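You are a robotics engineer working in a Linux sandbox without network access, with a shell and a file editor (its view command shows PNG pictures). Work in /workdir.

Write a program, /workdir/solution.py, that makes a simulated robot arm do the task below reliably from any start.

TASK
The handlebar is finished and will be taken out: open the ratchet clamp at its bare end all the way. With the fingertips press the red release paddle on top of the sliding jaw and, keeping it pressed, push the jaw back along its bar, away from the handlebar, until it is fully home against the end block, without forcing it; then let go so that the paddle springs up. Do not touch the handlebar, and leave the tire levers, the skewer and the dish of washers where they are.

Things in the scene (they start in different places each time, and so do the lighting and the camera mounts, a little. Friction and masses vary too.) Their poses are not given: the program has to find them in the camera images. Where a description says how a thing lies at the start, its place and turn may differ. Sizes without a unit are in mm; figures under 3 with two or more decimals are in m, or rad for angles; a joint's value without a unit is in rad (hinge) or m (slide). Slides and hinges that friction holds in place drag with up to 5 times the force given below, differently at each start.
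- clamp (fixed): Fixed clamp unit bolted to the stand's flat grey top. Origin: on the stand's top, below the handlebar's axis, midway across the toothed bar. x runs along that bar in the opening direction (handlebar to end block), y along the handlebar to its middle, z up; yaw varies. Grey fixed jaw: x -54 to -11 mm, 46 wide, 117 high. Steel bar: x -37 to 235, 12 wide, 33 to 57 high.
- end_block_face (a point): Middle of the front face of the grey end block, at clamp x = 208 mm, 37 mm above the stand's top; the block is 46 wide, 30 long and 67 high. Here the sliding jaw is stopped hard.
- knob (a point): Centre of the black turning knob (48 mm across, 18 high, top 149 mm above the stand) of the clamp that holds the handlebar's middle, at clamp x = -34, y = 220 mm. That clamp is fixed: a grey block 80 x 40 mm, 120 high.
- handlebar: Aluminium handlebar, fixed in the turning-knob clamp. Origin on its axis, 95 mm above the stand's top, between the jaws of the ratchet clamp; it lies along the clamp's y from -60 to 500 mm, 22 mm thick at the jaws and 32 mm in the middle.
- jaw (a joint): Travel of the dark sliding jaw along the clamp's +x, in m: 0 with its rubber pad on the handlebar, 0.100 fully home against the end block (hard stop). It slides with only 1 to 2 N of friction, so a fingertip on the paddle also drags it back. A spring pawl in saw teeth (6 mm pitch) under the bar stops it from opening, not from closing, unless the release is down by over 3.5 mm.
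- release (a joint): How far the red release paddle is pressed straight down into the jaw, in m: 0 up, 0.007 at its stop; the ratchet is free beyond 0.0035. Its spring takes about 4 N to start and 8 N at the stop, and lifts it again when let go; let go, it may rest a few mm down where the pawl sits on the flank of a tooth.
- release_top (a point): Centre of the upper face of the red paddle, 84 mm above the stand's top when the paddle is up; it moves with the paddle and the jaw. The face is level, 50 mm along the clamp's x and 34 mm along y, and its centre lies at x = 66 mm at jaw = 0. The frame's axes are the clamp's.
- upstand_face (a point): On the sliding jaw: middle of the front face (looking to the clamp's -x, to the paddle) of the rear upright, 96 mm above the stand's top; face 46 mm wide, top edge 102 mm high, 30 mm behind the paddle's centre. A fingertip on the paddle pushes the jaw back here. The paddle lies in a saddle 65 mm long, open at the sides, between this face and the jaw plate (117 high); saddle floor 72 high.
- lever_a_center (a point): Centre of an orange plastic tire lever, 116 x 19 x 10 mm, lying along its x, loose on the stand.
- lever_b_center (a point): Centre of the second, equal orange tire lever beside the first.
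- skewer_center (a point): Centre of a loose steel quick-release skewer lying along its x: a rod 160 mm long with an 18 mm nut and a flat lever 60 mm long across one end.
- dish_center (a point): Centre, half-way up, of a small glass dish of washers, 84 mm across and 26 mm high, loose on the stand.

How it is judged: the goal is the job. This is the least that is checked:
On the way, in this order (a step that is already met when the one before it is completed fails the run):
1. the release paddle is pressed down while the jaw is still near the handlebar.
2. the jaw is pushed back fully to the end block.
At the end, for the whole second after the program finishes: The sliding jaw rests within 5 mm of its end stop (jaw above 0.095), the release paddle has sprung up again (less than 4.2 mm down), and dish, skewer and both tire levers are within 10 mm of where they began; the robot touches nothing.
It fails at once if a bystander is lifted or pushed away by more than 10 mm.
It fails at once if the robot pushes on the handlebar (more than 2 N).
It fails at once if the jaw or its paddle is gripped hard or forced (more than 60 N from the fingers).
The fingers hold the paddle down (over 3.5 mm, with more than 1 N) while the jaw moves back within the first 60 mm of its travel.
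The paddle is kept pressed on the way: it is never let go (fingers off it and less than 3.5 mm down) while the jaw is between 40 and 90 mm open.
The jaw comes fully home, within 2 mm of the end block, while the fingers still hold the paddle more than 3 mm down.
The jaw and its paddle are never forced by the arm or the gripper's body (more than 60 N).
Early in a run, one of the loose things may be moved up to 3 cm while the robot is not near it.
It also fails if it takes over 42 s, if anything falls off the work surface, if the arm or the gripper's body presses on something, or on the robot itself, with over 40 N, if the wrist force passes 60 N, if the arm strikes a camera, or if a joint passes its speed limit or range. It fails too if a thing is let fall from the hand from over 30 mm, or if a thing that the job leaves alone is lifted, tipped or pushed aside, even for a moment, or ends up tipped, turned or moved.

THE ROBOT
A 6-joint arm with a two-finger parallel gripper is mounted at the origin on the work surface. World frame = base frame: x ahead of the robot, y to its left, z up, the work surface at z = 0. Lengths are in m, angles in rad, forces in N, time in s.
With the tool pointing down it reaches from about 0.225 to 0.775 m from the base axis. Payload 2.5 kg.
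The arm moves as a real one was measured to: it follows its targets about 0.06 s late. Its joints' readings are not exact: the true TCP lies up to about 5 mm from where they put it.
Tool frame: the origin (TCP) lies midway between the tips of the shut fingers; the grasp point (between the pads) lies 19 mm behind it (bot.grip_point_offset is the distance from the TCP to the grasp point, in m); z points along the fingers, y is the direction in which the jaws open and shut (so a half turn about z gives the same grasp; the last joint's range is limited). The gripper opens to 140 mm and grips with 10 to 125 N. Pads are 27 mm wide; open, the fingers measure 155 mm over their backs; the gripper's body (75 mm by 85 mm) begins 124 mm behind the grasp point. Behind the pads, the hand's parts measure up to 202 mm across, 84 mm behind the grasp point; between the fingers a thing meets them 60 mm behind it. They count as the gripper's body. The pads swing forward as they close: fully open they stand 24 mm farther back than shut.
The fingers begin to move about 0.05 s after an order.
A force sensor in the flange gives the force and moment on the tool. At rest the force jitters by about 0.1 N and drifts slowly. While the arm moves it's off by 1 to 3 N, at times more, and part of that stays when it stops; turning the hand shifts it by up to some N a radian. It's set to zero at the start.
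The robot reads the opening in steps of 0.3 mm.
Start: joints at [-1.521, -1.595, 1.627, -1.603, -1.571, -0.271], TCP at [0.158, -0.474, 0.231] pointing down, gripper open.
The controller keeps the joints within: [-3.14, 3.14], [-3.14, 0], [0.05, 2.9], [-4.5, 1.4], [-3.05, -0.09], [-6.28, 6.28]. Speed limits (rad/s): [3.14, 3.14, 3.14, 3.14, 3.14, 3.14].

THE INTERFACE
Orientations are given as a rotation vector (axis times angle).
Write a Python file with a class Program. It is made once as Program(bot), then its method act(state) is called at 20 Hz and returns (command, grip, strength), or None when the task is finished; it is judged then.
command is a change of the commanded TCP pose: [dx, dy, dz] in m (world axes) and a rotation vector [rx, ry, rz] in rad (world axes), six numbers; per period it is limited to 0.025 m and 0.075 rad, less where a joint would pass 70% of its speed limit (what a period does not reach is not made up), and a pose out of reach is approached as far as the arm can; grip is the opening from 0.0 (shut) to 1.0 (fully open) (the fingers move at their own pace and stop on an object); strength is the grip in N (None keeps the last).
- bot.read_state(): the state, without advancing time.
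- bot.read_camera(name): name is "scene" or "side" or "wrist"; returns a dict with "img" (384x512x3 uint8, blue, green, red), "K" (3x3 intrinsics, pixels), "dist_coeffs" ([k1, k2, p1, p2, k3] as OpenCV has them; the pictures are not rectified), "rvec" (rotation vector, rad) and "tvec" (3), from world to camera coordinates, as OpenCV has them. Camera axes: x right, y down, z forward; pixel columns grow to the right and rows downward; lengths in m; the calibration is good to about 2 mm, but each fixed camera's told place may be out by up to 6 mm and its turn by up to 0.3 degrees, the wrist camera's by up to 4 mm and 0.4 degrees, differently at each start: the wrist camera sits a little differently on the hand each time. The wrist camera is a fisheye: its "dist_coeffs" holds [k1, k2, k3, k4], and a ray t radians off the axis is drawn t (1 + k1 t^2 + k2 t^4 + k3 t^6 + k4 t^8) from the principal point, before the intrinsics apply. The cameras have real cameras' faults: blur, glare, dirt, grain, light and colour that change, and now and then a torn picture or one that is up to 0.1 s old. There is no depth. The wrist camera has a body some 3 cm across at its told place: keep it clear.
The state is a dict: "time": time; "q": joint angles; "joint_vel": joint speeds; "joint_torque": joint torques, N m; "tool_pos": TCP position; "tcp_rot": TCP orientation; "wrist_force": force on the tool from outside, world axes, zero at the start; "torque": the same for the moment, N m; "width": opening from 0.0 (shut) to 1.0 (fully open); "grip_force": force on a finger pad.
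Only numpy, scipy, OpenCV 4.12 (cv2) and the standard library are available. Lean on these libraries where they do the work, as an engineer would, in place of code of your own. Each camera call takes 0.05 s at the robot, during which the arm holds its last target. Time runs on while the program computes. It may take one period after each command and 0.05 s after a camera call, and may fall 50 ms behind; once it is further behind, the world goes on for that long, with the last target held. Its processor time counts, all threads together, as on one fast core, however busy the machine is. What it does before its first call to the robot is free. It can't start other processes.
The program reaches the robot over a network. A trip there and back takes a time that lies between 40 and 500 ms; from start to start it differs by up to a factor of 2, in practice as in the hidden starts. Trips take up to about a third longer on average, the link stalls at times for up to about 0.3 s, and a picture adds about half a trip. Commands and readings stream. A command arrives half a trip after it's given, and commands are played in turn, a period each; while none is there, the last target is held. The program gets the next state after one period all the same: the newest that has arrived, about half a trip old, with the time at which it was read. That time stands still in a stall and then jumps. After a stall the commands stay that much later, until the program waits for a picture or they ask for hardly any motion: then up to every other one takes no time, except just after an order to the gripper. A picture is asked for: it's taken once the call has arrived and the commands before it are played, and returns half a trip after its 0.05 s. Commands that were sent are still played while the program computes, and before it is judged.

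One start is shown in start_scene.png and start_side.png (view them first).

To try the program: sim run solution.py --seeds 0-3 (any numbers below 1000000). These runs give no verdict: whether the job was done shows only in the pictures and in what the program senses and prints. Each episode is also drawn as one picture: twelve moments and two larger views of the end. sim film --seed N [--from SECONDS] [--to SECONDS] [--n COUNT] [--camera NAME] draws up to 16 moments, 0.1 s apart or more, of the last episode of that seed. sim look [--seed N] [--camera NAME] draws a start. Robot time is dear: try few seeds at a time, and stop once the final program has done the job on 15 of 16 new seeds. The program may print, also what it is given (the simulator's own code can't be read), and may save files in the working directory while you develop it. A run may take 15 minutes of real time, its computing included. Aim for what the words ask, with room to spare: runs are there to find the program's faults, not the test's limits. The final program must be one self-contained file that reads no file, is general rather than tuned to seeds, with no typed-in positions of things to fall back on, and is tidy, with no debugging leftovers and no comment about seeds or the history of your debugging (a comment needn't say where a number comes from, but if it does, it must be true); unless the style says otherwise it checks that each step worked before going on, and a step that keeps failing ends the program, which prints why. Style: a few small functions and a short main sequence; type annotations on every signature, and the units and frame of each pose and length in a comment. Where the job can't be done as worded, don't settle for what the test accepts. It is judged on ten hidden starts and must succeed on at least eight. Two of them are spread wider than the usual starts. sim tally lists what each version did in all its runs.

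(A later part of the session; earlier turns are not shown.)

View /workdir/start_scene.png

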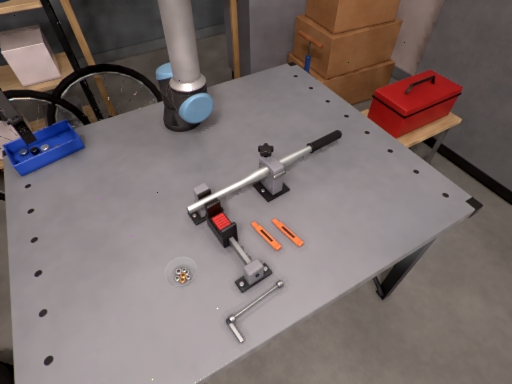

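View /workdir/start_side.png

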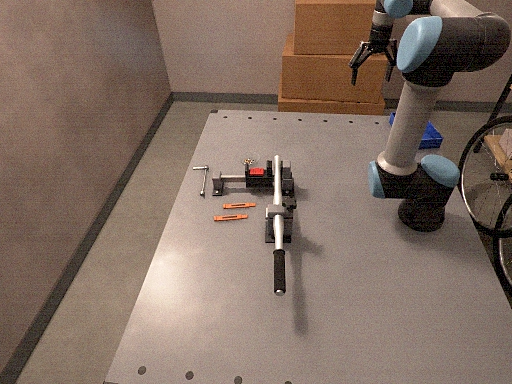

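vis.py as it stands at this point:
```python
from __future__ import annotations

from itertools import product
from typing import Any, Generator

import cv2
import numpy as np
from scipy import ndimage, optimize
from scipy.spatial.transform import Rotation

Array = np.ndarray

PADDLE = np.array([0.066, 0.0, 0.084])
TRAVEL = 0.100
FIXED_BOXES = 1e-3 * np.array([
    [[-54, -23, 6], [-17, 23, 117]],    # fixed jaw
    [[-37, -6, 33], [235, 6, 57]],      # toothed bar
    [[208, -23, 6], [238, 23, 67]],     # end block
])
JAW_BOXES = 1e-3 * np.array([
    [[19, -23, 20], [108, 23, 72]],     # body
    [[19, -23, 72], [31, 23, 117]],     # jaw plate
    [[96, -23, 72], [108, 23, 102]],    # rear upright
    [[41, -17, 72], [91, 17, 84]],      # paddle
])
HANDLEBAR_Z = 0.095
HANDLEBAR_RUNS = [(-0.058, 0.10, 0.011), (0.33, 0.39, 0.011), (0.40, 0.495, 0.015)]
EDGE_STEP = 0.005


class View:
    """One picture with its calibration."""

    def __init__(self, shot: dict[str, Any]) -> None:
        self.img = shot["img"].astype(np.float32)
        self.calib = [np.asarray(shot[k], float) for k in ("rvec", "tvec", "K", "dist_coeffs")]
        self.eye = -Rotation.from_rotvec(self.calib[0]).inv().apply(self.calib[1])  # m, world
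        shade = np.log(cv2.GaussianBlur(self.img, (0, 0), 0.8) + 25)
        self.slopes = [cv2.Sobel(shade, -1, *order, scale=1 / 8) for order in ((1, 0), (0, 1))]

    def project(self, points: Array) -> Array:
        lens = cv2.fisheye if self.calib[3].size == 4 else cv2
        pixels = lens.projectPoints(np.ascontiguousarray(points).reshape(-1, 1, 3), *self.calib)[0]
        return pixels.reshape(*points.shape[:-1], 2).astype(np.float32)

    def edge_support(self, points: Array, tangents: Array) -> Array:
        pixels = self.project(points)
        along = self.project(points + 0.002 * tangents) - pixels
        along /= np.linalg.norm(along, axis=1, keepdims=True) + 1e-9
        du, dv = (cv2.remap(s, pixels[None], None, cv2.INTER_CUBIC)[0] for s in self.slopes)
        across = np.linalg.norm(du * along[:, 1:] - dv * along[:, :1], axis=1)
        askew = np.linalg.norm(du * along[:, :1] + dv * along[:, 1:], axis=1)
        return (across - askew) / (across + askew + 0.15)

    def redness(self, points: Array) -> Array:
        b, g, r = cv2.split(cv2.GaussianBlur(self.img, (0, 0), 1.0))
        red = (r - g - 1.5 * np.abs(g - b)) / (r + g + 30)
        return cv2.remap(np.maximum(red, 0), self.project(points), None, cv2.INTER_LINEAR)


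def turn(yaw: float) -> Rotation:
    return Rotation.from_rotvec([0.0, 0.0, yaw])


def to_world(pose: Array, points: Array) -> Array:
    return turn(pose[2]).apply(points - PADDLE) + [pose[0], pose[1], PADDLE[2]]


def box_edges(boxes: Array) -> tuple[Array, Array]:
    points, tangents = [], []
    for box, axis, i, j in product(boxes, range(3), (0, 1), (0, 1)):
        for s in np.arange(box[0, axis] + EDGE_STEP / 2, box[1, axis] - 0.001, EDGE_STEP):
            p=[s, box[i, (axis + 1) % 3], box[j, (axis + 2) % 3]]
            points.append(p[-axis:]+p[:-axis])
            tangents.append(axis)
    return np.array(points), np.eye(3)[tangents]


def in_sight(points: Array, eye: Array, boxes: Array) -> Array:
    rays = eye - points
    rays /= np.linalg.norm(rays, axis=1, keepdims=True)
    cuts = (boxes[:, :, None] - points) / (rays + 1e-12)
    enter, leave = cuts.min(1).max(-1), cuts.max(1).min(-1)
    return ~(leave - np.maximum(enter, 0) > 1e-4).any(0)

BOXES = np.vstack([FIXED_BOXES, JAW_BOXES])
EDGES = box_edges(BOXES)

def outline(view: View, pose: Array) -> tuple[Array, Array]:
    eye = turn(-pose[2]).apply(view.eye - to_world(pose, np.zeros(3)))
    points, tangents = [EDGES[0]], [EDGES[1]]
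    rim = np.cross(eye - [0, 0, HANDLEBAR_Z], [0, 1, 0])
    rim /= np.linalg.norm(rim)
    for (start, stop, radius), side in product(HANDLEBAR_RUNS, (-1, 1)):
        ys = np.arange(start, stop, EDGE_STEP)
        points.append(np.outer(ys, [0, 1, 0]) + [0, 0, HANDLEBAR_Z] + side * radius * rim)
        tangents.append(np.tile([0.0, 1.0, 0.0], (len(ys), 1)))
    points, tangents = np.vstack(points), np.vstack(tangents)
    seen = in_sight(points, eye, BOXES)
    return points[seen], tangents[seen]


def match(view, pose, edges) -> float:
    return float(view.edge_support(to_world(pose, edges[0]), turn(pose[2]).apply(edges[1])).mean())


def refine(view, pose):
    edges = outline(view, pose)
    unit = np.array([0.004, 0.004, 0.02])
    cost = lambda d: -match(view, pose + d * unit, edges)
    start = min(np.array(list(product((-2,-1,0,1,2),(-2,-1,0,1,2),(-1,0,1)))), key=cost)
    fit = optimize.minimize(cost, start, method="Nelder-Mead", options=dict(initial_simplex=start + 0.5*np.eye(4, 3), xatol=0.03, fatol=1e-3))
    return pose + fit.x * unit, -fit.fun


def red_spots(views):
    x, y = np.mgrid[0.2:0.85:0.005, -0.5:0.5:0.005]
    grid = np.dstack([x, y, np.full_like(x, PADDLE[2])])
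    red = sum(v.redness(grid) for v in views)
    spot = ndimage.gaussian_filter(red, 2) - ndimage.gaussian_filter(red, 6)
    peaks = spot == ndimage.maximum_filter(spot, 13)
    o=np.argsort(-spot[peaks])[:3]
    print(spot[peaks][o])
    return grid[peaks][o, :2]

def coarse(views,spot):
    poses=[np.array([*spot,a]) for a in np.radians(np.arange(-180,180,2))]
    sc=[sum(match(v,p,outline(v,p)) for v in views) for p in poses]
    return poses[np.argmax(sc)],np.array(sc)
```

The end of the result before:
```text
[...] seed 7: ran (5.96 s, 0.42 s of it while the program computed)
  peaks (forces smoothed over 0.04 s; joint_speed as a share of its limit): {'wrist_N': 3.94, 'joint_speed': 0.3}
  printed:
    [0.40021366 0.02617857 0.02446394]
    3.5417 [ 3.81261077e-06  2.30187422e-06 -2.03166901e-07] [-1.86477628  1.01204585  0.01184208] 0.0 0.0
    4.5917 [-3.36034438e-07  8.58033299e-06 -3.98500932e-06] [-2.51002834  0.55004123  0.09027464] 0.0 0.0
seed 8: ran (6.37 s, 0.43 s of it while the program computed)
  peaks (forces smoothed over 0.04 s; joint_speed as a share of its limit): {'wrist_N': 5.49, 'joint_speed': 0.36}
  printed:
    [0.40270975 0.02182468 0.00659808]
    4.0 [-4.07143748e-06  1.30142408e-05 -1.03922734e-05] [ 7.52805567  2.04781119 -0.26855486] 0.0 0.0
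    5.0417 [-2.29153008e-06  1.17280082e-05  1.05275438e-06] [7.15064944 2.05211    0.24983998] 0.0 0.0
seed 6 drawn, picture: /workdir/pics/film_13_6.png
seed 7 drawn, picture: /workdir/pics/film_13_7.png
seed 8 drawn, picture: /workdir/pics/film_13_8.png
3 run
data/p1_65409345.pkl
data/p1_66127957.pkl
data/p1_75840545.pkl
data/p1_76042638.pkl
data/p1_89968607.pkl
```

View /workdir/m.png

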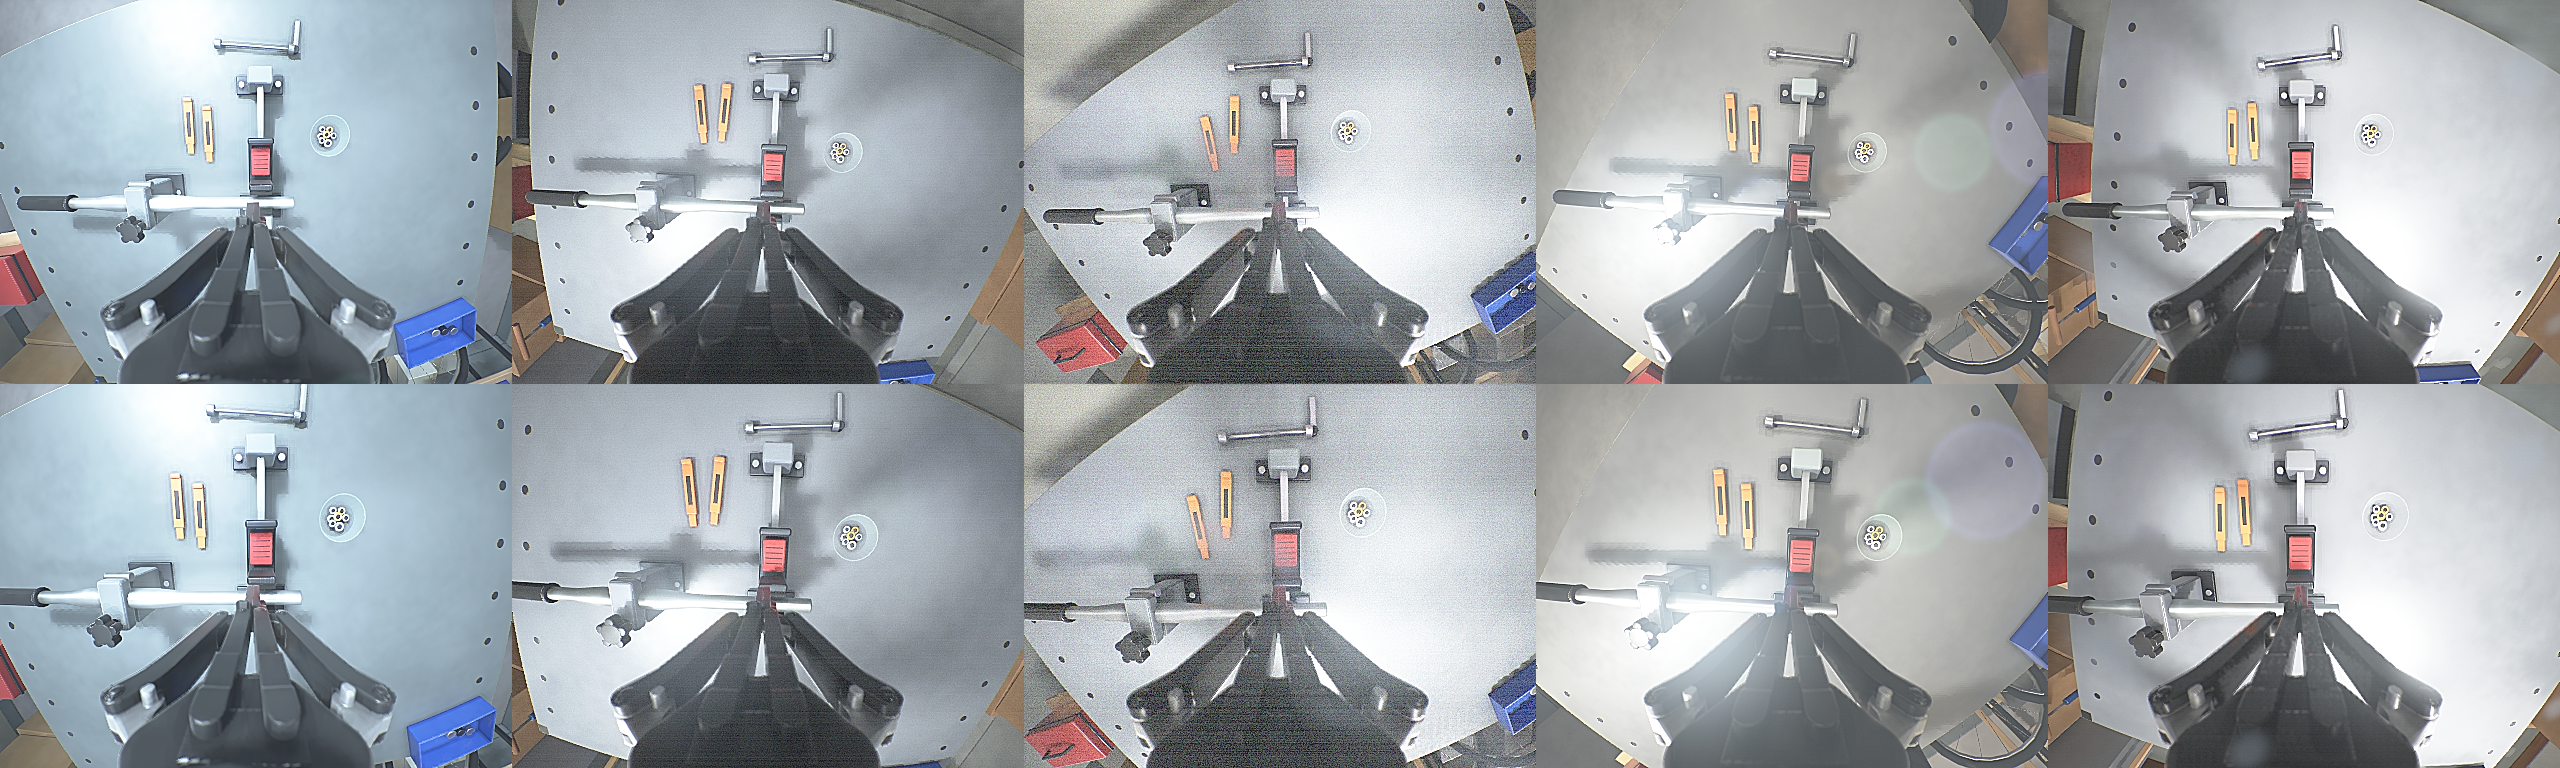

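```bash
cd /workdir; ls; python3 - <<'E'
s=open('vis.py').read()
a=s.index('def to_world');b=s.index('def box_edges')
s=s[:a]+'''def to_world(pose: Array, points: Array) -> Array:
    return turn(pose[3]).apply(points - PADDLE) + pose[:3]


'''+s[b:]
a=s.index('BOXES = np.vstack')
s=s[:a]+'''
FE, JE = box_edges(FIXED_BOXES), box_edges(JAW_BOXES)
X=np.array([1.,0,0])
def outline(view, pose):
    eye = turn(-pose[3]).apply(view.eye - to_world(pose, np.zeros(3)))
    points, tangents = [JE[0],FE[0]], [JE[1],FE[1]]
    rim = np.cross(eye - [0, 0, HANDLEBAR_Z], [0, 1, 0])
    rim /= np.linalg.norm(rim)
    for (start, stop, radius), side in product(HANDLEBAR_RUNS, (-1, 1)):
        ys = np.arange(start, stop, EDGE_STEP)
        points.append(np.outer(ys, [0, 1, 0]) + [0, 0, HANDLEBAR_Z] + side * radius * rim)
        tangents.append(np.tile([0.0, 1.0, 0.0], (len(ys), 1)))
    points, tangents = np.vstack(points), np.vstack(tangents)
    sl=np.outer(np.arange(len(points))>=len(JE[0]),-X)
    seen = in_sight(points+pose[4]*sl, eye, np.vstack([JAW_BOXES,FIXED_BOXES-pose[4]*X]))
    return points[seen], tangents[seen], sl[seen]

def match(view, pose, edges) -> float:
    return float(view.edge_support(to_world(pose, edges[0]+pose[4]*edges[2]), turn(pose[3]).apply(edges[1])).mean())

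def refine(view,pose,seed=0):
    edges=outline(view,pose);w=np.array([.02,.02,.01,.08,.02])
    fit=optimize.differential_evolution(lambda p:-match(view,p,edges),list(zip(pose-w,pose+w)),seed=seed,polish=False,tol=.005,popsize=15)
    return fit.x,-fit.fun,fit.nfev
'''
open('vis2.py','w').write(s)
E
cat > dev4.py <<'E'
from vis2 import *
import pickle,glob,time
np.set_printoptions(precision=4,suppress=True,linewidth=200)
def draw(v,p,sz=(100,200),k=5):
    c=v.project(to_world(p,np.array([[.11,0,.08]])))[0];sz=np.array(sz)
    im=cv2.resize(cv2.getRectSubPix(v.img.astype(np.uint8),tuple(map(int,sz)),tuple(map(float,c))),None,fx=k,fy=k,interpolation=2)
    e=outline(v,p)
    for u in v.project(to_world(p,e[0]+p[4]*e[2])):
        cv2.circle(im,tuple(np.round((u-c)*k+(sz*k-1)/2).astype(int)),1,(0,255,0),-1)
    return im
if __name__=='__main__':
  o=[]
  for f in sorted(glob.glob('data/p1*')):
    d=pickle.load(open(f,'rb'));p=np.array([*d['p'][:2],.084,d['p'][2],.01]);print(f,p)
    for c in [d['scene'],d['side']]+d['w']:
        v=View(c);t=time.process_time();r=refine(v,p);print('  ',r,round(time.process_time()-t,2))
    o.append(draw(v,r[0]))
  cv2.imwrite('m.png',np.hstack(o[:4]))
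E
python3 dev4.py
```

View /workdir/m.png

```text
data
dev1.py
dev2.py
dev3.py
m.png
m2.png
pics
probe0.py
probe1.py
start_scene.png
start_side.png
vis.py
data/p1_65409345.pkl [ 0.505  -0.06    0.084  -0.1745  0.01  ]
   (array([ 0.5036, -0.0631,  0.0778, -0.1671,  0.0097]), np.float64(0.2994787395000458), 1800) 1.09
   (array([ 0.5064, -0.0545,  0.0906, -0.1618,  0.0025]), np.float64(0.31309789419174194), 1950) 1.28
   (array([ 0.5064, -0.0699,  0.0881, -0.1702,  0.0072]), np.float64(0.3238431513309479), 2775) 1.13
   (array([ 0.5053, -0.0705,  0.0793, -0.1585,  0.0034]), np.float64(0.2937002182006836), 2775) 1.15
data/p1_66127957.pkl [0.53   0.055  0.084  0.2094 0.01  ]
   (array([0.525 , 0.0465, 0.075 , 0.1756, 0.0057]), np.float64(0.24929186701774597), 2100) 1.31
   (array([0.5258, 0.0526, 0.0881, 0.1544, 0.0128]), np.float64(0.3157365024089813), 2025) 1.23
   (array([0.5259, 0.0415, 0.0787, 0.1761, 0.0062]), np.float64(0.3255183696746826), 2400) 0.93
   (array([0.5253, 0.0423, 0.0803, 0.1747, 0.0059]), np.float64(0.30662763118743896), 2625) 0.93
data/p1_75840545.pkl [ 0.555  -0.045   0.084  -0.4538  0.01  ]
   (array([ 0.5528, -0.049 ,  0.0808, -0.4211,  0.0261]), np.float64(0.339131623506546), 2025) 0.95
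   (array([ 0.5539, -0.0591,  0.0741, -0.4251,  0.0222]), np.float64(0.2553907632827759), 2700) 1.45
   (array([ 0.5517, -0.0555,  0.081 , -0.4304,  0.027 ]), np.float64(0.28670749068260193), 2700) 0.96
   (array([ 0.5514, -0.0557,  0.0842, -0.422 ,  0.0225]), np.float64(0.2627599239349365), 3075) 1.14
data/p1_76042638.pkl [ 0.49   -0.165   0.084  -0.8029  0.01  ]
   (array([ 0.4748, -0.1625,  0.0784, -0.839 ,  0.0107]), np.float64(0.31316235661506653), 1950) 0.83
   (array([ 0.4882, -0.1701,  0.0741, -0.8542,  0.0177]), np.float64(0.29939591884613037), 2475) 1.14
   (array([ 0.4729, -0.1706,  0.0881, -0.8621,  0.0137]), np.float64(0.30455079674720764), 3225) 1.12
   (array([ 0.4725, -0.1704,  0.0787, -0.8533,  0.0139]), np.float64(0.2705191373825073), 2250) 0.75
data/p1_89968607.pkl [0.495  0.14   0.084  0.2793 0.01  ]
   (array([0.495 , 0.1457, 0.0755, 0.279 , 0.0182]), np.float64(0.26987865567207336), 2325) 0.96
   (array([0.4882, 0.1436, 0.0892, 0.2829, 0.0193]), np.float64(0.3171215355396271), 1875) 0.81
   (array([0.4915, 0.1414, 0.0824, 0.2806, 0.0203]), np.float64(0.33648940920829773), 2025) 0.55
   (array([0.4914, 0.1425, 0.0837, 0.2754, 0.0214]), np.float64(0.3018365800380707), 2625) 0.78
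```

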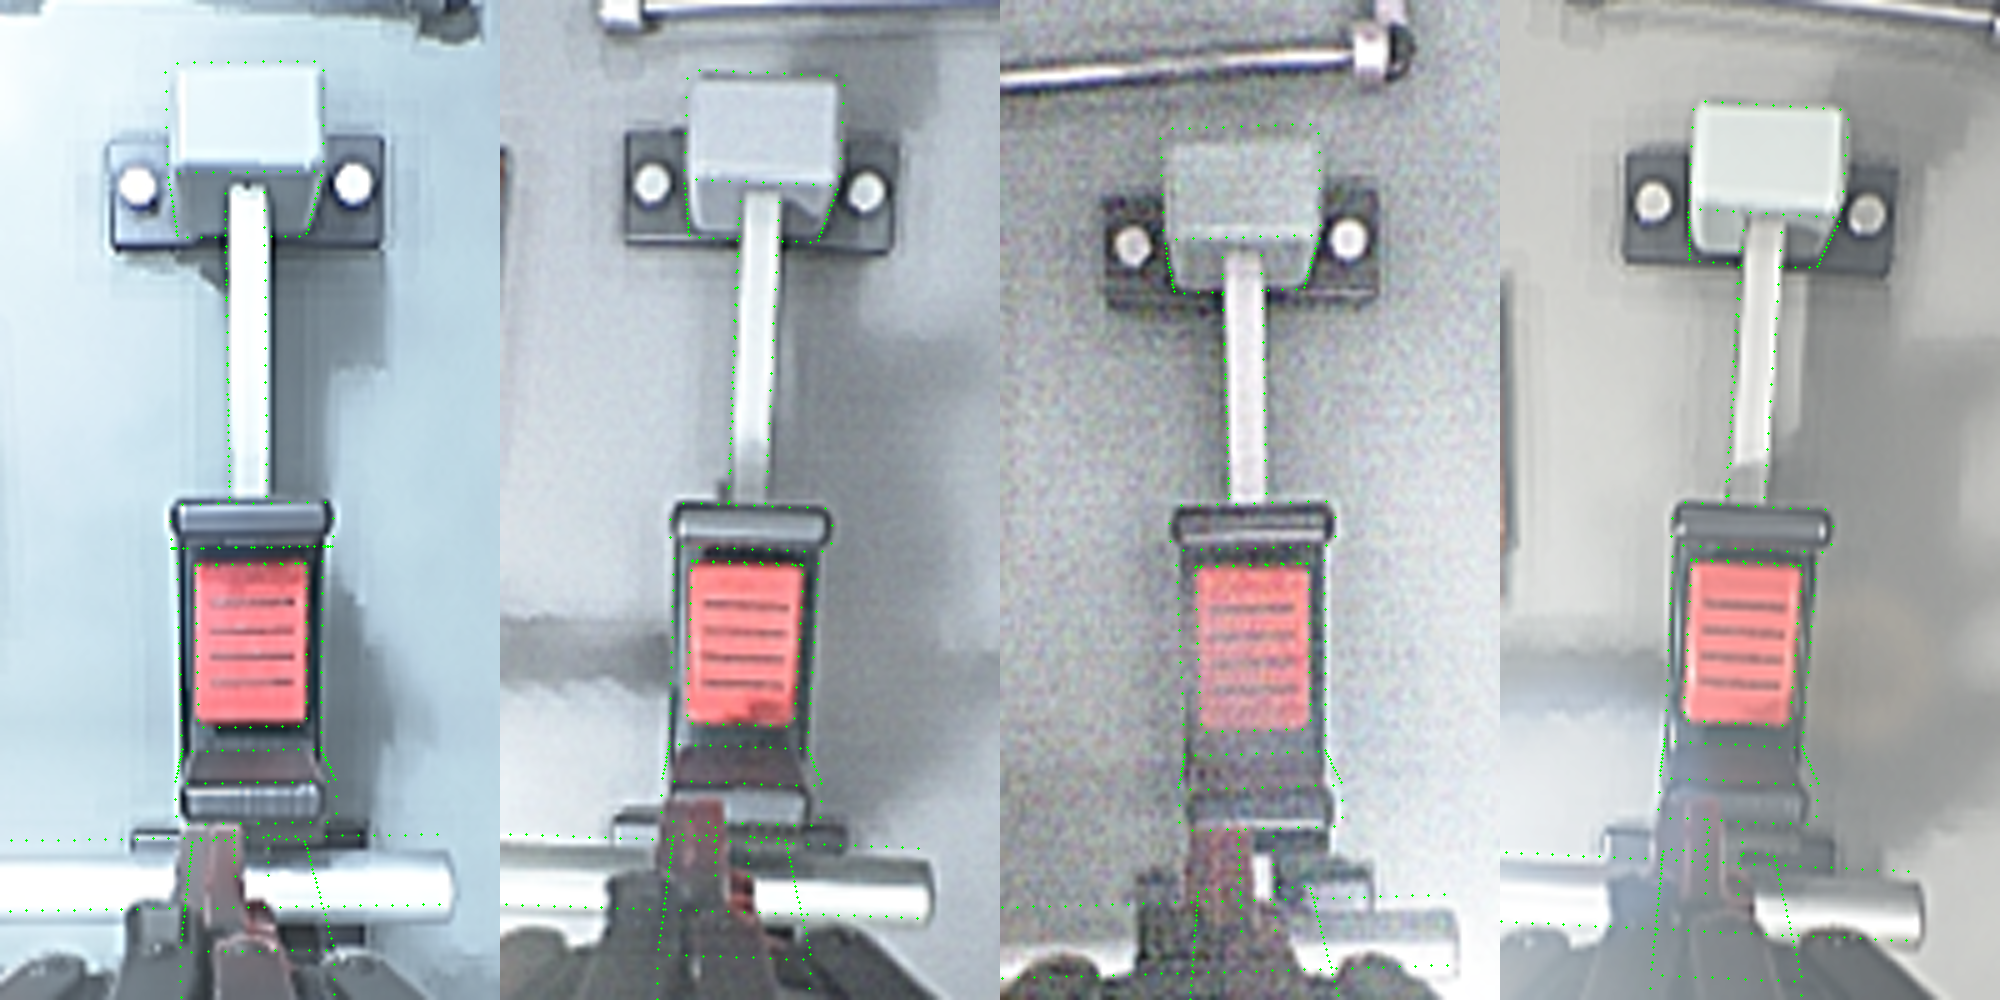

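```bash
cd /workdir; python3 - <<'E'
s=open('vis2.py').read()
s=s.replace("[[19, -23, 72], [31, 23, 117]]","[[19, -20, 72], [31, 20, 117]]")
s=s.replace("[[208, -23, 6], [238, 23, 67]],     # end block","[[208, -23, 8], [238, 23, 67]],\n [[203,-46,0],[243,46,8]],")
s=s.replace("(0, 0), 0.8) + 25)","(0, 0), PAR[0]) + PAR[1])").replace("askew + 0.15)","askew + PAR[2])").replace("EDGE_STEP = 0.005","EDGE_STEP = 0.005\nPAR=[1.0,60,.3]")
open('vis2.py','w').write(s)
E
cat > dev5.py <<'E'
from dev4 import *
import vis2
from multiprocessing import Pool
cv2.setNumThreads(1)
D=[pickle.load(open(f,'rb')) for f in sorted(glob.glob('data/p1*'))]
def go(par):
    PAR[:]=par;R=[]
    for d in D:
        p=np.array([*d['p'][:2],.084,d['p'][2],.015])
        R.append([np.r_[refine(View(c),p)[:2]] for c in [d['scene'],d['side']]+d['w']])
    return np.array(R)
P=[(.8,25,.15),(1,60,.3),(1.2,60,.15),(1,100,.6)]
RR=Pool(4).map(go,P)
for par,R in zip(P,RR):
    print(par);print(np.c_[(R[:,3]-R[:,2])[:,:5]*1e3,(R[:,:,3]-R[:,:,3].mean(1,keepdims=True))*1e3,R[:,:,4]*1e3].round(1), R[:,3,5])
PAR[:]=P[1]
# averaged top views in the clamp's frame
o=[]
for z in(.008,.095):
    x,y=np.mgrid[.27:-.07:-.0005,.52:-.08:-.0005];a=[]
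    for d,r in zip(D,RR[1]):
        v=View(d['w'][0]);p=r[2]
        a.append(cv2.remap(v.img,v.project(to_world(p,np.dstack([x-p[4],y,0*x+z]).reshape(-1,3)).reshape(*x.shape,3)),None,2))
    o.append(np.mean(a,0))
cv2.imwrite('m.png',np.hstack([o[0][:,800:],o[1]]))
E
OMP_NUM_THREADS=1 python3 dev5.py
```

View /workdir/m.png

```text
(0.8, 25, 0.15)
[[-1.1 -0.8 -9.7 15.5 -4.  -0.1  0.  -7.7  7.8  8.8  3.1  7.4  3.5]
 [-0.6  0.3 -2.3  0.9 -0.8  3.5 -1.  -1.7 -0.8  8.4  8.3  8.3  7.5]
 [-0.   0.4  1.1  0.6 -0.6  3.4  2.6 -3.3 -2.7 25.9 21.2 24.6 24. ]
 [-0.3  0.5 -2.6  2.3 -1.   8.   5.3 -7.8 -5.5 12.9 14.8 13.5 12.6]
 [-0.9  0.8  0.7 -2.6  0.2 -4.3  5.5  0.7 -1.9 20.  19.1 20.  20.2]] [0.2891 0.31   0.2602 0.2777 0.3196]
(1, 60, 0.3)
[[ -0.1   0.   -4.6   4.8  -1.3   2.    1.7  -4.3   0.5   8.9   3.7   7.5   6.2]
 [ -0.7   0.4  -0.5  -0.2  -0.4   6.3 -10.2   2.    1.8   7.6  11.7   8.1   7.6]
 [ -0.8   0.3  -3.9   5.3  -1.3   0.8   0.   -3.    2.2  25.6  20.5  24.3  23.1]
 [ -0.3   0.3  -2.1   3.7  -0.6   7.6   3.7  -7.5  -3.8  13.2  14.4  13.3  12.7]
 [ -0.8   0.5   1.2  -1.8  -0.1  -4.    6.2  -0.2  -2.   20.7  19.6  20.1  20. ]] [0.182  0.2013 0.1737 0.1681 0.205 ]
(1.2, 60, 0.15)
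[[ -0.1   0.1  -5.5   7.   -1.6  -0.3   2.5  -4.6   2.4   9.2   3.7   7.4   5.7]
 [ -0.1   1.3   3.9  -5.3   1.4   4.4 -13.    6.9   1.7   8.5  11.5   6.5   7.9]
 [  0.3   0.7  -0.7  -0.1   1.    1.9   4.2  -3.   -3.1  25.2  22.3  24.   25. ]
 [  0.    0.4  -0.7   1.7  -0.4   6.8   3.5  -6.   -4.3  13.3  14.7  12.8  12.4]
 [ -0.4   0.6   0.6  -3.8   0.4  -3.3   6.1   0.5  -3.3  20.6  19.7  20.2  20.6]] [0.2342 0.2563 0.2275 0.2216 0.2617]
(1, 100, 0.6)
[[-0.   0.2 -3.9  3.3 -1.   2.1  0.6 -3.   0.3  8.   4.   7.2  6.2]
 [-0.3  0.5  0.2 -0.2 -0.1  3.   0.1 -1.4 -1.7  7.9  7.8  7.7  7.6]
 [-0.6  0.1 -3.5  3.5 -0.8 -1.4  0.8 -1.5  2.  25.9 20.9 24.1 23.2]
 [-0.4 -0.2 -6.   8.2 -0.9  7.7  3.1 -9.5 -1.3 12.9 14.1 13.  12.1]
 [-0.6  0.6  0.4 -2.4  0.2 -1.2  4.3 -0.4 -2.7 20.9 20.7 20.3 20.6]] [0.1046 0.1165 0.1014 0.0943 0.1185]
[ WARN:0@28.472] global loadsave.cpp:1063 imwrite_ Unsupported depth image for selected encoder is fallbacked to CV_8U.
```

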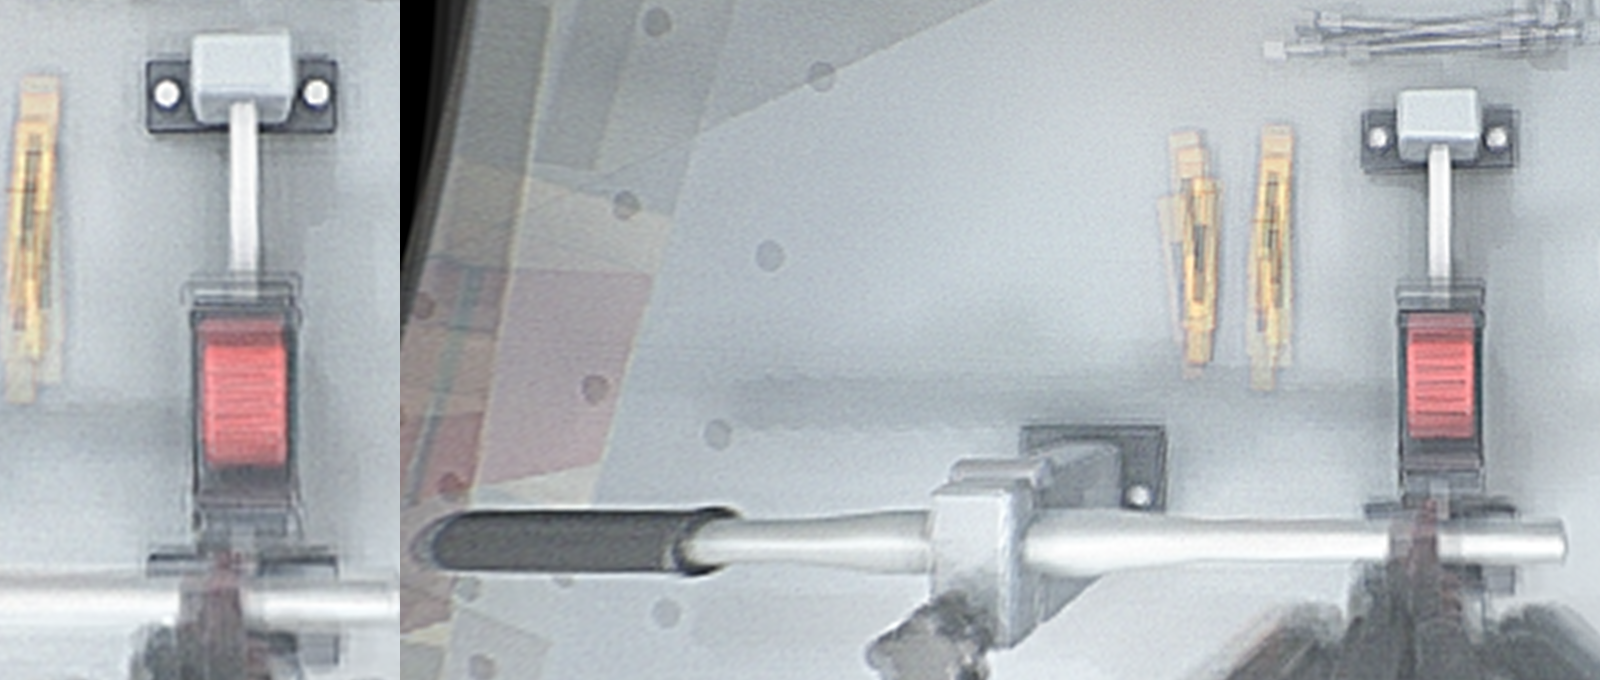

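```bash
cd /workdir; cat > solution.py <<'E'
"""Open the ratchet clamp: press the red paddle, push the jaw home, let go.

Lengths are in m, angles in rad, forces in N and times in s unless stated otherwise.
A clamp pose is [x, y, z, yaw, jaw]: the centre of the paddle's top (m, world frame), the heading
of the clamp's x axis (rad, about world z) and the jaw's travel (m, along the clamp's x).
The jaw frame is the clamp frame carried along by the jaw: the two coincide at jaw = 0.
"""
from itertools import product
from typing import Any, Generator

import cv2
import numpy as np
from scipy import ndimage, optimize
from scipy.spatial.transform import Rotation

Array = np.ndarray
Order = tuple[Array, float, float]  # change of TCP pose (m, rad, world axes), opening, grip (N)
Steps = Generator[Order, None, Any]
X, Y, Z = np.eye(3)

# The clamp. Boxes are given by their low and high corners, written in mm and stored in m.
PADDLE = np.array([0.066, 0.0, 0.084])  # centre of the paddle's top, m, jaw frame
TRAVEL = 0.100                          # jaw's travel when home, m, clamp x
FIXED_BOXES = 1e-3 * np.array([         # clamp frame
    [[-54, -23, 8], [-17, 23, 117]],    # fixed jaw
    [[-37, -6, 33], [235, 6, 57]],      # toothed bar
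    [[208, -23, 8], [238, 23, 67]],     # end block
    [[204, -47, 0], [240, 47, 8]],      # foot of the end block
])
JAW_BOXES = 1e-3 * np.array([           # jaw frame
    [[19, -23, 20], [108, 23, 72]],     # body
    [[19, -20, 72], [31, 20, 117]],     # jaw plate
    [[96, -23, 72], [108, 23, 102]],    # rear upright
    [[41, -17, 72], [91, 17, 84]],      # paddle
])
HANDLEBAR_Z = 0.095                     # height of its axis, m, clamp frame
HANDLEBAR_RUNS = [(-0.058, 0.10, 0.011), (0.33, 0.36, 0.011), (0.38, 0.49, 0.015)]  # m: clamp y range, radius
EDGE_STEP = 0.005                       # spacing of the points on the model's edges, m

# The motion.
PERIOD = 0.05                           # s
GRIP = 60.0                             # keeps the fingers shut, N
LOOKOUTS = np.array([[0.02, 0.0, 0.20], [0.02, 0.0, 0.16],
                     [0.0, -0.03, 0.18], [0.03, 0.02, 0.18]])  # TCP for wrist pictures, m, jaw frame
PRESS_AHEAD = 0.006                     # TCP ahead of the paddle's centre, m, clamp x
UPRIGHT_AHEAD = 0.030 - 0.027 / 2       # the same with the fingers against the upright, m
MIN_MATCH = 0.05                        # least edge support that counts as seeing the clamp


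class Failure(Exception):
    """A step did not work."""


class View:
    """One picture with its calibration."""

    def __init__(self, shot: dict[str, Any]) -> None:
        self.img = cv2.GaussianBlur(shot["img"].astype(np.float32), (0, 0), 1.0)
        self.calib = [np.asarray(shot[key], float) for key in ("rvec", "tvec", "K", "dist_coeffs")]
        self.eye = -Rotation.from_rotvec(self.calib[0]).inv().apply(self.calib[1])  # m, world
        shade = np.log(self.img + 100)
        self.slopes = [cv2.Sobel(shade, -1, *order, scale=1 / 8) for order in ((1, 0), (0, 1))]

    def project(self, points: Array) -> Array:
        """Pixels of points (m, world)."""
        lens = cv2.fisheye if self.calib[3].size == 4 else cv2
        pixels = lens.projectPoints(np.ascontiguousarray(points).reshape(-1, 1, 3), *self.calib)[0]
        return pixels.reshape(*points.shape[:-1], 2).astype(np.float32)

    def redness(self, grid: Array) -> Array:
        """How red (rather than grey or orange) the picture is at a grid of points (m, world)."""
        b, g, r = cv2.split(self.img)
        red = np.maximum(r - g - 1.5 * np.abs(g - b), 0) / (r + g + 30)
        return cv2.remap(red, self.project(grid), None, cv2.INTER_LINEAR)

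    def edge_support(self, points: Array, tangents: Array) -> float:
        """How well (-1 to 1) the picture shows edges at points (m, world) along their tangents."""
        pixels, ahead = self.project(np.stack([points, points + EDGE_STEP * tangents]))
        along = (ahead - pixels) / (np.linalg.norm(ahead - pixels, axis=1, keepdims=True) + 1e-9)
        du, dv = (cv2.remap(s, pixels[None], None, cv2.INTER_CUBIC)[0] for s in self.slopes)
        across = np.linalg.norm(du * along[:, 1:] - dv * along[:, :1], axis=1)
        askew = np.linalg.norm(du * along[:, :1] + dv * along[:, 1:], axis=1)
        return float(np.mean((across - askew) / (across + askew + 0.6)))


def turn(yaw: float) -> Rotation:
    """Rotation by yaw (rad) about the world's z."""
    return Rotation.from_rotvec(yaw * Z)


def to_world(pose: Array, points: Array) -> Array:
    """Points (m) from the jaw frame of a clamp pose to the world frame."""
    return turn(pose[3]).apply(points - PADDLE) + pose[:3]


def box_edges(boxes: Array, fixed: bool) -> Array:
    """Edge points of boxes, as rows of place (m, the boxes' frame), tangent and the fixed flag."""
    rows = []
    for box, axis, i, j in product(boxes, range(3), (0, 1), (0, 1)):
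        for s in np.arange(box[0, axis] + EDGE_STEP / 2, box[1, axis] - 0.001, EDGE_STEP):
            place = np.roll([s, box[i, (axis + 1) % 3], box[j, (axis + 2) % 3]], axis)
            rows.append([*place, *np.eye(3)[axis], fixed])
    return np.array(rows)


BOX_EDGES = np.vstack([box_edges(JAW_BOXES, False), box_edges(FIXED_BOXES, True)])


def edge_places(edges: Array, pose: Array) -> Array:
    """Places of edge points (m, jaw frame) at the pose's jaw travel."""
    return edges[:, :3] - edges[:, 6:] * pose[4] * X


def outline(view: View, pose: Array) -> Array:
    """The box edges and the handlebar's silhouette, as far as the camera sees them."""
    eye = turn(-pose[3]).apply(view.eye - pose[:3]) + PADDLE  # m, jaw frame
    rim = np.cross(eye + pose[4] * X - HANDLEBAR_Z * Z, Y)
    rim /= np.linalg.norm(rim)
    parts = [BOX_EDGES]
    for (start, stop, radius), side in product(HANDLEBAR_RUNS, (-1, 1)):
        places = np.outer(np.arange(start, stop, EDGE_STEP), Y) + HANDLEBAR_Z * Z + side * radius * rim
        parts.append(np.hstack([places, np.tile([*Y, True], (len(places), 1))]))
    edges = np.vstack(parts)
    places = edge_places(edges, pose)
    rays = (eye - places) / np.linalg.norm(eye - places, axis=1, keepdims=True)
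    boxes = np.vstack([JAW_BOXES, FIXED_BOXES - pose[4] * X])
    cuts = (boxes[:, :, None] - places) / (rays + 1e-12)  # m along each ray to each box face
    inside = cuts.max(1).min(-1) - np.maximum(cuts.min(1).max(-1), 0)
    return edges[(inside < 1e-4).all(0)]


def match(view: View, pose: Array, edges: Array) -> float:
    """Edge support for the clamp at a pose."""
    return view.edge_support(to_world(pose, edge_places(edges, pose)), turn(pose[3]).apply(edges[:, 3:6]))


def fit_pose(view: View, guess: Array) -> tuple[Array, float]:
    """The clamp pose near a guess that matches the picture best, and its edge support."""
    edges = outline(view, guess)
    reach = np.array([0.022, 0.022, 0.008, 0.1, 0.022])  # half widths of the search, as a clamp pose
    fit = optimize.differential_evolution(
        lambda pose: -match(view, pose, edges), optimize.Bounds(guess - reach, guess + reach),
        x0=guess, tol=0.01, maxiter=50, polish=False, seed=0)
    return fit.x, -fit.fun


def rough_pose(views: list[View]) -> tuple[Array, float]:
    """Clamp pose from the reddest paddle-sized spot and a sweep of yaw, and its edge support."""
    x, y = np.mgrid[0.15:0.8:0.005, -0.55:0.55:0.005]  # the workspace, m, world
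    grid = np.dstack([x, y, np.full_like(x, PADDLE[2])])
    red = sum(view.redness(grid) for view in views)
    spots = (ndimage.gaussian_filter(red, 2) - ndimage.gaussian_filter(red, 6)) * (np.hypot(x, y) < 0.78)
    peaks = spots == ndimage.maximum_filter(spots, 13)
    centres = grid[peaks & (spots >= max(0.4 * spots.max(), np.sort(spots[peaks])[-3]))][:3]
    poses = [np.array([*centre, yaw, 0.018]) for centre in centres for yaw in np.radians(range(-180, 180, 2))]
    scores = [sum(match(view, pose, outline(view, pose)) for view in views) for pose in poses]
    return poses[np.argmax(scores)], max(scores)


class Arm:
    """Motions of the shut hand, as generators of one order per period."""

    def __init__(self, state: dict[str, Any]) -> None:
        self.state = state
        self.target = np.array(state["tool_pos"])         # commanded TCP, m, world
        self.rot = Rotation.from_rotvec(state["tcp_rot"])  # commanded orientation, world

    def step(self, shift: Array = 0 * X, spin: Array = 0 * X) -> Order:
        """Change the commanded pose by shift (m, world) and spin (rad, world)."""
        self.target = self.target + shift
        self.rot = Rotation.from_rotvec(spin) * self.rot
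        return np.r_[shift, spin], 0.0, GRIP

    def move(self, goal: Array, speed: float, yaw: float | None = None) -> Steps:
        """Go to goal (m, world) at a mean speed (m/s), turning the tool's x to yaw (rad, world)."""
        rot = self.rot if yaw is None else turn(yaw) * Rotation.from_rotvec(np.pi * X)
        shift, spin = goal - self.target, (rot * self.rot.inv()).as_rotvec()
        duration = max(np.linalg.norm(shift) / speed, np.linalg.norm(spin) / 0.8, 0.3)
        phases = np.linspace(0, np.pi, int(duration / PERIOD) + 2)
        for share in np.diff(-np.cos(phases) / 2):
            yield self.step(share * shift, share * spin)

    def settle(self) -> Steps:
        """Wait until the arm reports rest at its target; return the wrist force (N, world)."""
        forces = {}
        for _ in range(60):
            yield self.step()
            if np.linalg.norm(self.state["tool_pos"] - self.target) < 0.001:
                forces[self.state["time"]] = self.state["wrist_force"]
            if len(forces) == 6:
                return np.mean(list(forces.values())[-3:], axis=0)
        raise Failure("the arm did not reach its target")

    def feel(self, way: Array, distance: float, speed: float, lead: float, zero: Array, limit: float) -> Steps:
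        start = self.target
        for _ in range(400):
            if (zero - self.state["wrist_force"]) @ way > limit:
                return True
            done = (self.state["tool_pos"] - start) @ way
            if done > distance - 0.0005:
                return False
            room = min(distance, done + lead) - (self.target - start) @ way
            yield self.step(way * np.clip(room, 0, speed * PERIOD))
        raise Failure("the arm makes no headway")


def find_clamp(bot: Any) -> Array:
    """Rough clamp pose from the two fixed cameras."""
    for _ in range(4):
        pose, score = rough_pose([View(bot.read_camera(name)) for name in ("scene", "side")])
        print('rough',pose,score)
        if score > MIN_MATCH:
            return pose
    raise Failure("the fixed cameras do not show the clamp")


def survey(bot: Any, arm: Arm, guess: Array) -> Steps:
    """Look down on the clamp until two wrist pictures agree; return their mean clamp pose."""
    tolerance = np.array([0.003, 0.003, np.inf, 0.02, 0.004])  # as a clamp pose
    found = []
    for lookout in LOOKOUTS:
        yield from arm.move(to_world(guess, lookout), 0.25, guess[3])
        yield from arm.settle()
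        pose, score = fit_pose(View(bot.read_camera("wrist")), guess)
        print('fit',pose,score)
        if score > MIN_MATCH:
            for other in found:
                if (np.abs(pose - other) < tolerance).all():
                    return (pose + other) / 2
            found.append(pose)
    raise Failure("no two wrist pictures agree on the clamp's pose")


def open_clamp(bot: Any, arm: Arm) -> Steps:
    pose = yield from survey(bot, arm, find_clamp(bot))
    way = turn(pose[3]).apply(X)
    spot = np.r_[pose[:2], PADDLE[2]] + PRESS_AHEAD * way
    yield from arm.move(spot + 0.05 * Z, 0.1, pose[3])
    yield from arm.move(spot + 0.012 * Z, 0.06)
    zero = yield from arm.settle()
    arm.dbg = (spot, way, zero, pose, arm.state['time'])
    print((yield from arm.feel(-Z, 0.028, 0.006, 0.0012, zero, 15)))
    for _ in range(8): yield arm.step()
    yield from arm.move(arm.target + 0.002 * Z, 0.01)
    yield from arm.settle()
    print((yield from arm.feel(way, TRAVEL - pose[4] - 0.005, 0.03, 0.008, zero, 20)))
    print((yield from arm.feel(way, 0.028, 0.006, 0.0012, zero, 20)))
    for _ in range(8): yield arm.step()
    yield from arm.move(arm.target - 0.001 * way, 0.01)
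    yield from arm.move(arm.target + 0.08 * Z, 0.05)
    guess = pose + np.r_[way, 0, 1] * (TRAVEL - pose[4])
    yield from arm.move(to_world(guess, LOOKOUTS[1]), 0.1)
    yield from arm.settle()
    print(guess, fit_pose(View(bot.read_camera("wrist")), guess))


class Program:
    """Plays the main sequence, one order per call."""

    def __init__(self, bot: Any) -> None:
        cv2.setNumThreads(1)
        self.arm = Arm(bot.read_state())
        self.steps = open_clamp(bot, self.arm)

    def act(self, state: dict[str, Any]) -> Order | None:
        self.arm.state = state
        try:
            return next(self.steps, None)
        except Failure as failure:
            print(f"Stopped: {failure}.")
            return None
E
cat > wrap.txt <<'E'

import pickle
np.set_printoptions(precision=4,suppress=True,linewidth=200)
_P=Program
class _Bot:
    def __init__(s,b): s.b=b;s.shots=[]
    def read_state(s): return s.b.read_state()
    def read_camera(s,n):
        c=s.b.read_camera(n);s.shots.append((n,c));return c
_fits=[];_fp=fit_pose
def fit_pose(v,g):
    r=_fp(v,g);_fits.append((g,*r));return r
class Program(_P):
    def __init__(s,bot):
        _fits.clear();s.b=_Bot(bot);super().__init__(s.b);s.log=[]
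    def act(s,st):
        o=super().act(st);s.log.append(np.r_[st['time'],st['tool_pos'],s.arm.target,st['wrist_force'],st['width']])
        if o is None:
            n=f'data/r_{int(s.b.shots[0][1]["img"].sum())}.pkl';print(n)
            pickle.dump(dict(log=np.array(s.log),shots=s.b.shots,fits=list(_fits)),open(n,'wb'))
        return o
E
cat > plot.py <<'E'
import sys,pickle,glob,os,numpy as np,cv2
fs=sorted(glob.glob('data/r_*'),key=os.path.getmtime)[-int(sys.argv[1]):]
def panel(x,ys,xr,yr,title,dx):
    W,H=620,300;im=np.full((H,W,3),255,np.uint8)
    f=lambda a,b:np.c_[(np.array(a)-xr[0])/(xr[1]-xr[0])*W,H-(np.array(b)-yr[0])/(yr[1]-yr[0])*H].astype(np.int32)
    for g in np.arange(np.ceil(xr[0]/dx)*dx,xr[1],dx):
        p=f([g,g],yr);cv2.polylines(im,[p],0,(220,)*3);cv2.putText(im,'%g'%g,(p[0,0],H-3),0,.4,0)
    for g in np.arange(yr[0],yr[1],5):
        p=f(xr,[g,g]);cv2.polylines(im,[p],0,(220,)*3);cv2.putText(im,'%g'%g,(0,p[0,1]),0,.4,0)
    for y,c in zip(ys,[(0,0,255),(0,160,0),(255,0,0)]):
        if y is not None: cv2.polylines(im,[f(x,y)],0,c,1,16)
    cv2.putText(im,title,(40,14),0,.45,0);return im
rows=[]
for n in fs:
    d=pickle.load(open(n,'rb'));L=d['log'];p=(d['fits'][0][1]+d['fits'][1][1])/2
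    c,s=np.cos(p[3]),np.sin(p[3]);R=np.array([[c,-s,0],[s,c,0],[0,0,1]])
    P=(L[:,1:4]-[p[0],p[1],.084])@R*1e3;P[:,0]+=p[4]*1e3
    i=np.where(P[:,2]<30)[0];L=L[i[0]:i[-1]];P=P[i[0]:i[-1]];z=np.where(P[:,2]<8)[0][0]
    F=(L[:,7:10]-L[z-8:z,7:10].mean(0))@R*[-1,1,1]
    rows.append(np.hstack([panel(L[:,0],F.T,(L[0,0],L[-1,0]),(-10,45),n+' F(t) push=red side=green up=blue',2),panel(-P[:,2],[None,None,F[:,2]],(-8,14),(-10,45),'Fz vs depth',2),panel(P[:,0],F.T,(0,130),(-10,45),'F vs x',10)]))
cv2.imwrite('m.png',np.vstack(rows))
E
cat solution.py wrap.txt > dbg.py; sim run dbg.py --seeds 1-3; python3 plot.py 3
```

View /workdir/m.png

```text
seed 1: ran (35.84 s, 1.09 s of it while the program computed)
  peaks (forces smoothed over 0.04 s; joint_speed as a share of its limit): {'wrist_N': 19.63, 'joint_speed': 0.32}
  printed:
    rough [0.53   0.055  0.084  0.1396 0.018 ] 0.1038210578262806
    fit [0.526  0.0429 0.0861 0.1661 0.0079] 0.12670797109603882
    fit [0.526  0.0433 0.0876 0.1647 0.008 ] 0.12282030284404755
    True
    False
    Stopped: the arm makes no headway.
    data/r_66127957.pkl
seed 2: ran (35.69 s, 1.68 s of it while the program computed)
  peaks (forces smoothed over 0.04 s; joint_speed as a share of its limit): {'wrist_N': 18.81, 'joint_speed': 0.28}
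  printed:
    rough [ 0.49   -0.165   0.084  -0.8378  0.018 ] 0.16420990973711014
    fit [ 0.4727 -0.1715  0.0814 -0.8535  0.0133] 0.11090745776891708
    fit [ 0.473  -0.17    0.0866 -0.86    0.0136] 0.10303223878145218
    True
    False
    Stopped: the arm makes no headway.
    data/r_76042638.pkl
seed 3: ran (28.55 s, 1.52 s of it while the program computed)
  peaks (forces smoothed over 0.04 s; joint_speed as a share of its limit): {'wrist_N': 14.99, 'joint_speed': 0.29}
  printed:
    rough [ 0.57   -0.07    0.084   0.0349  0.018 ] 0.12825189530849457
    fit [ 0.5663 -0.0764  0.0841  0.0634  0.0014] 0.14411808550357819
    fit [ 0.5666 -0.0766  0.0823  0.0657  0.0014] 0.13342314958572388
    Stopped: the arm makes no headway.
    data/r_78572130.pkl
seed 1 drawn, picture: /workdir/pics/film_16_1.png
seed 2 drawn, picture: /workdir/pics/film_16_2.png
seed 3 drawn, picture: /workdir/pics/film_16_3.png
3 run
```

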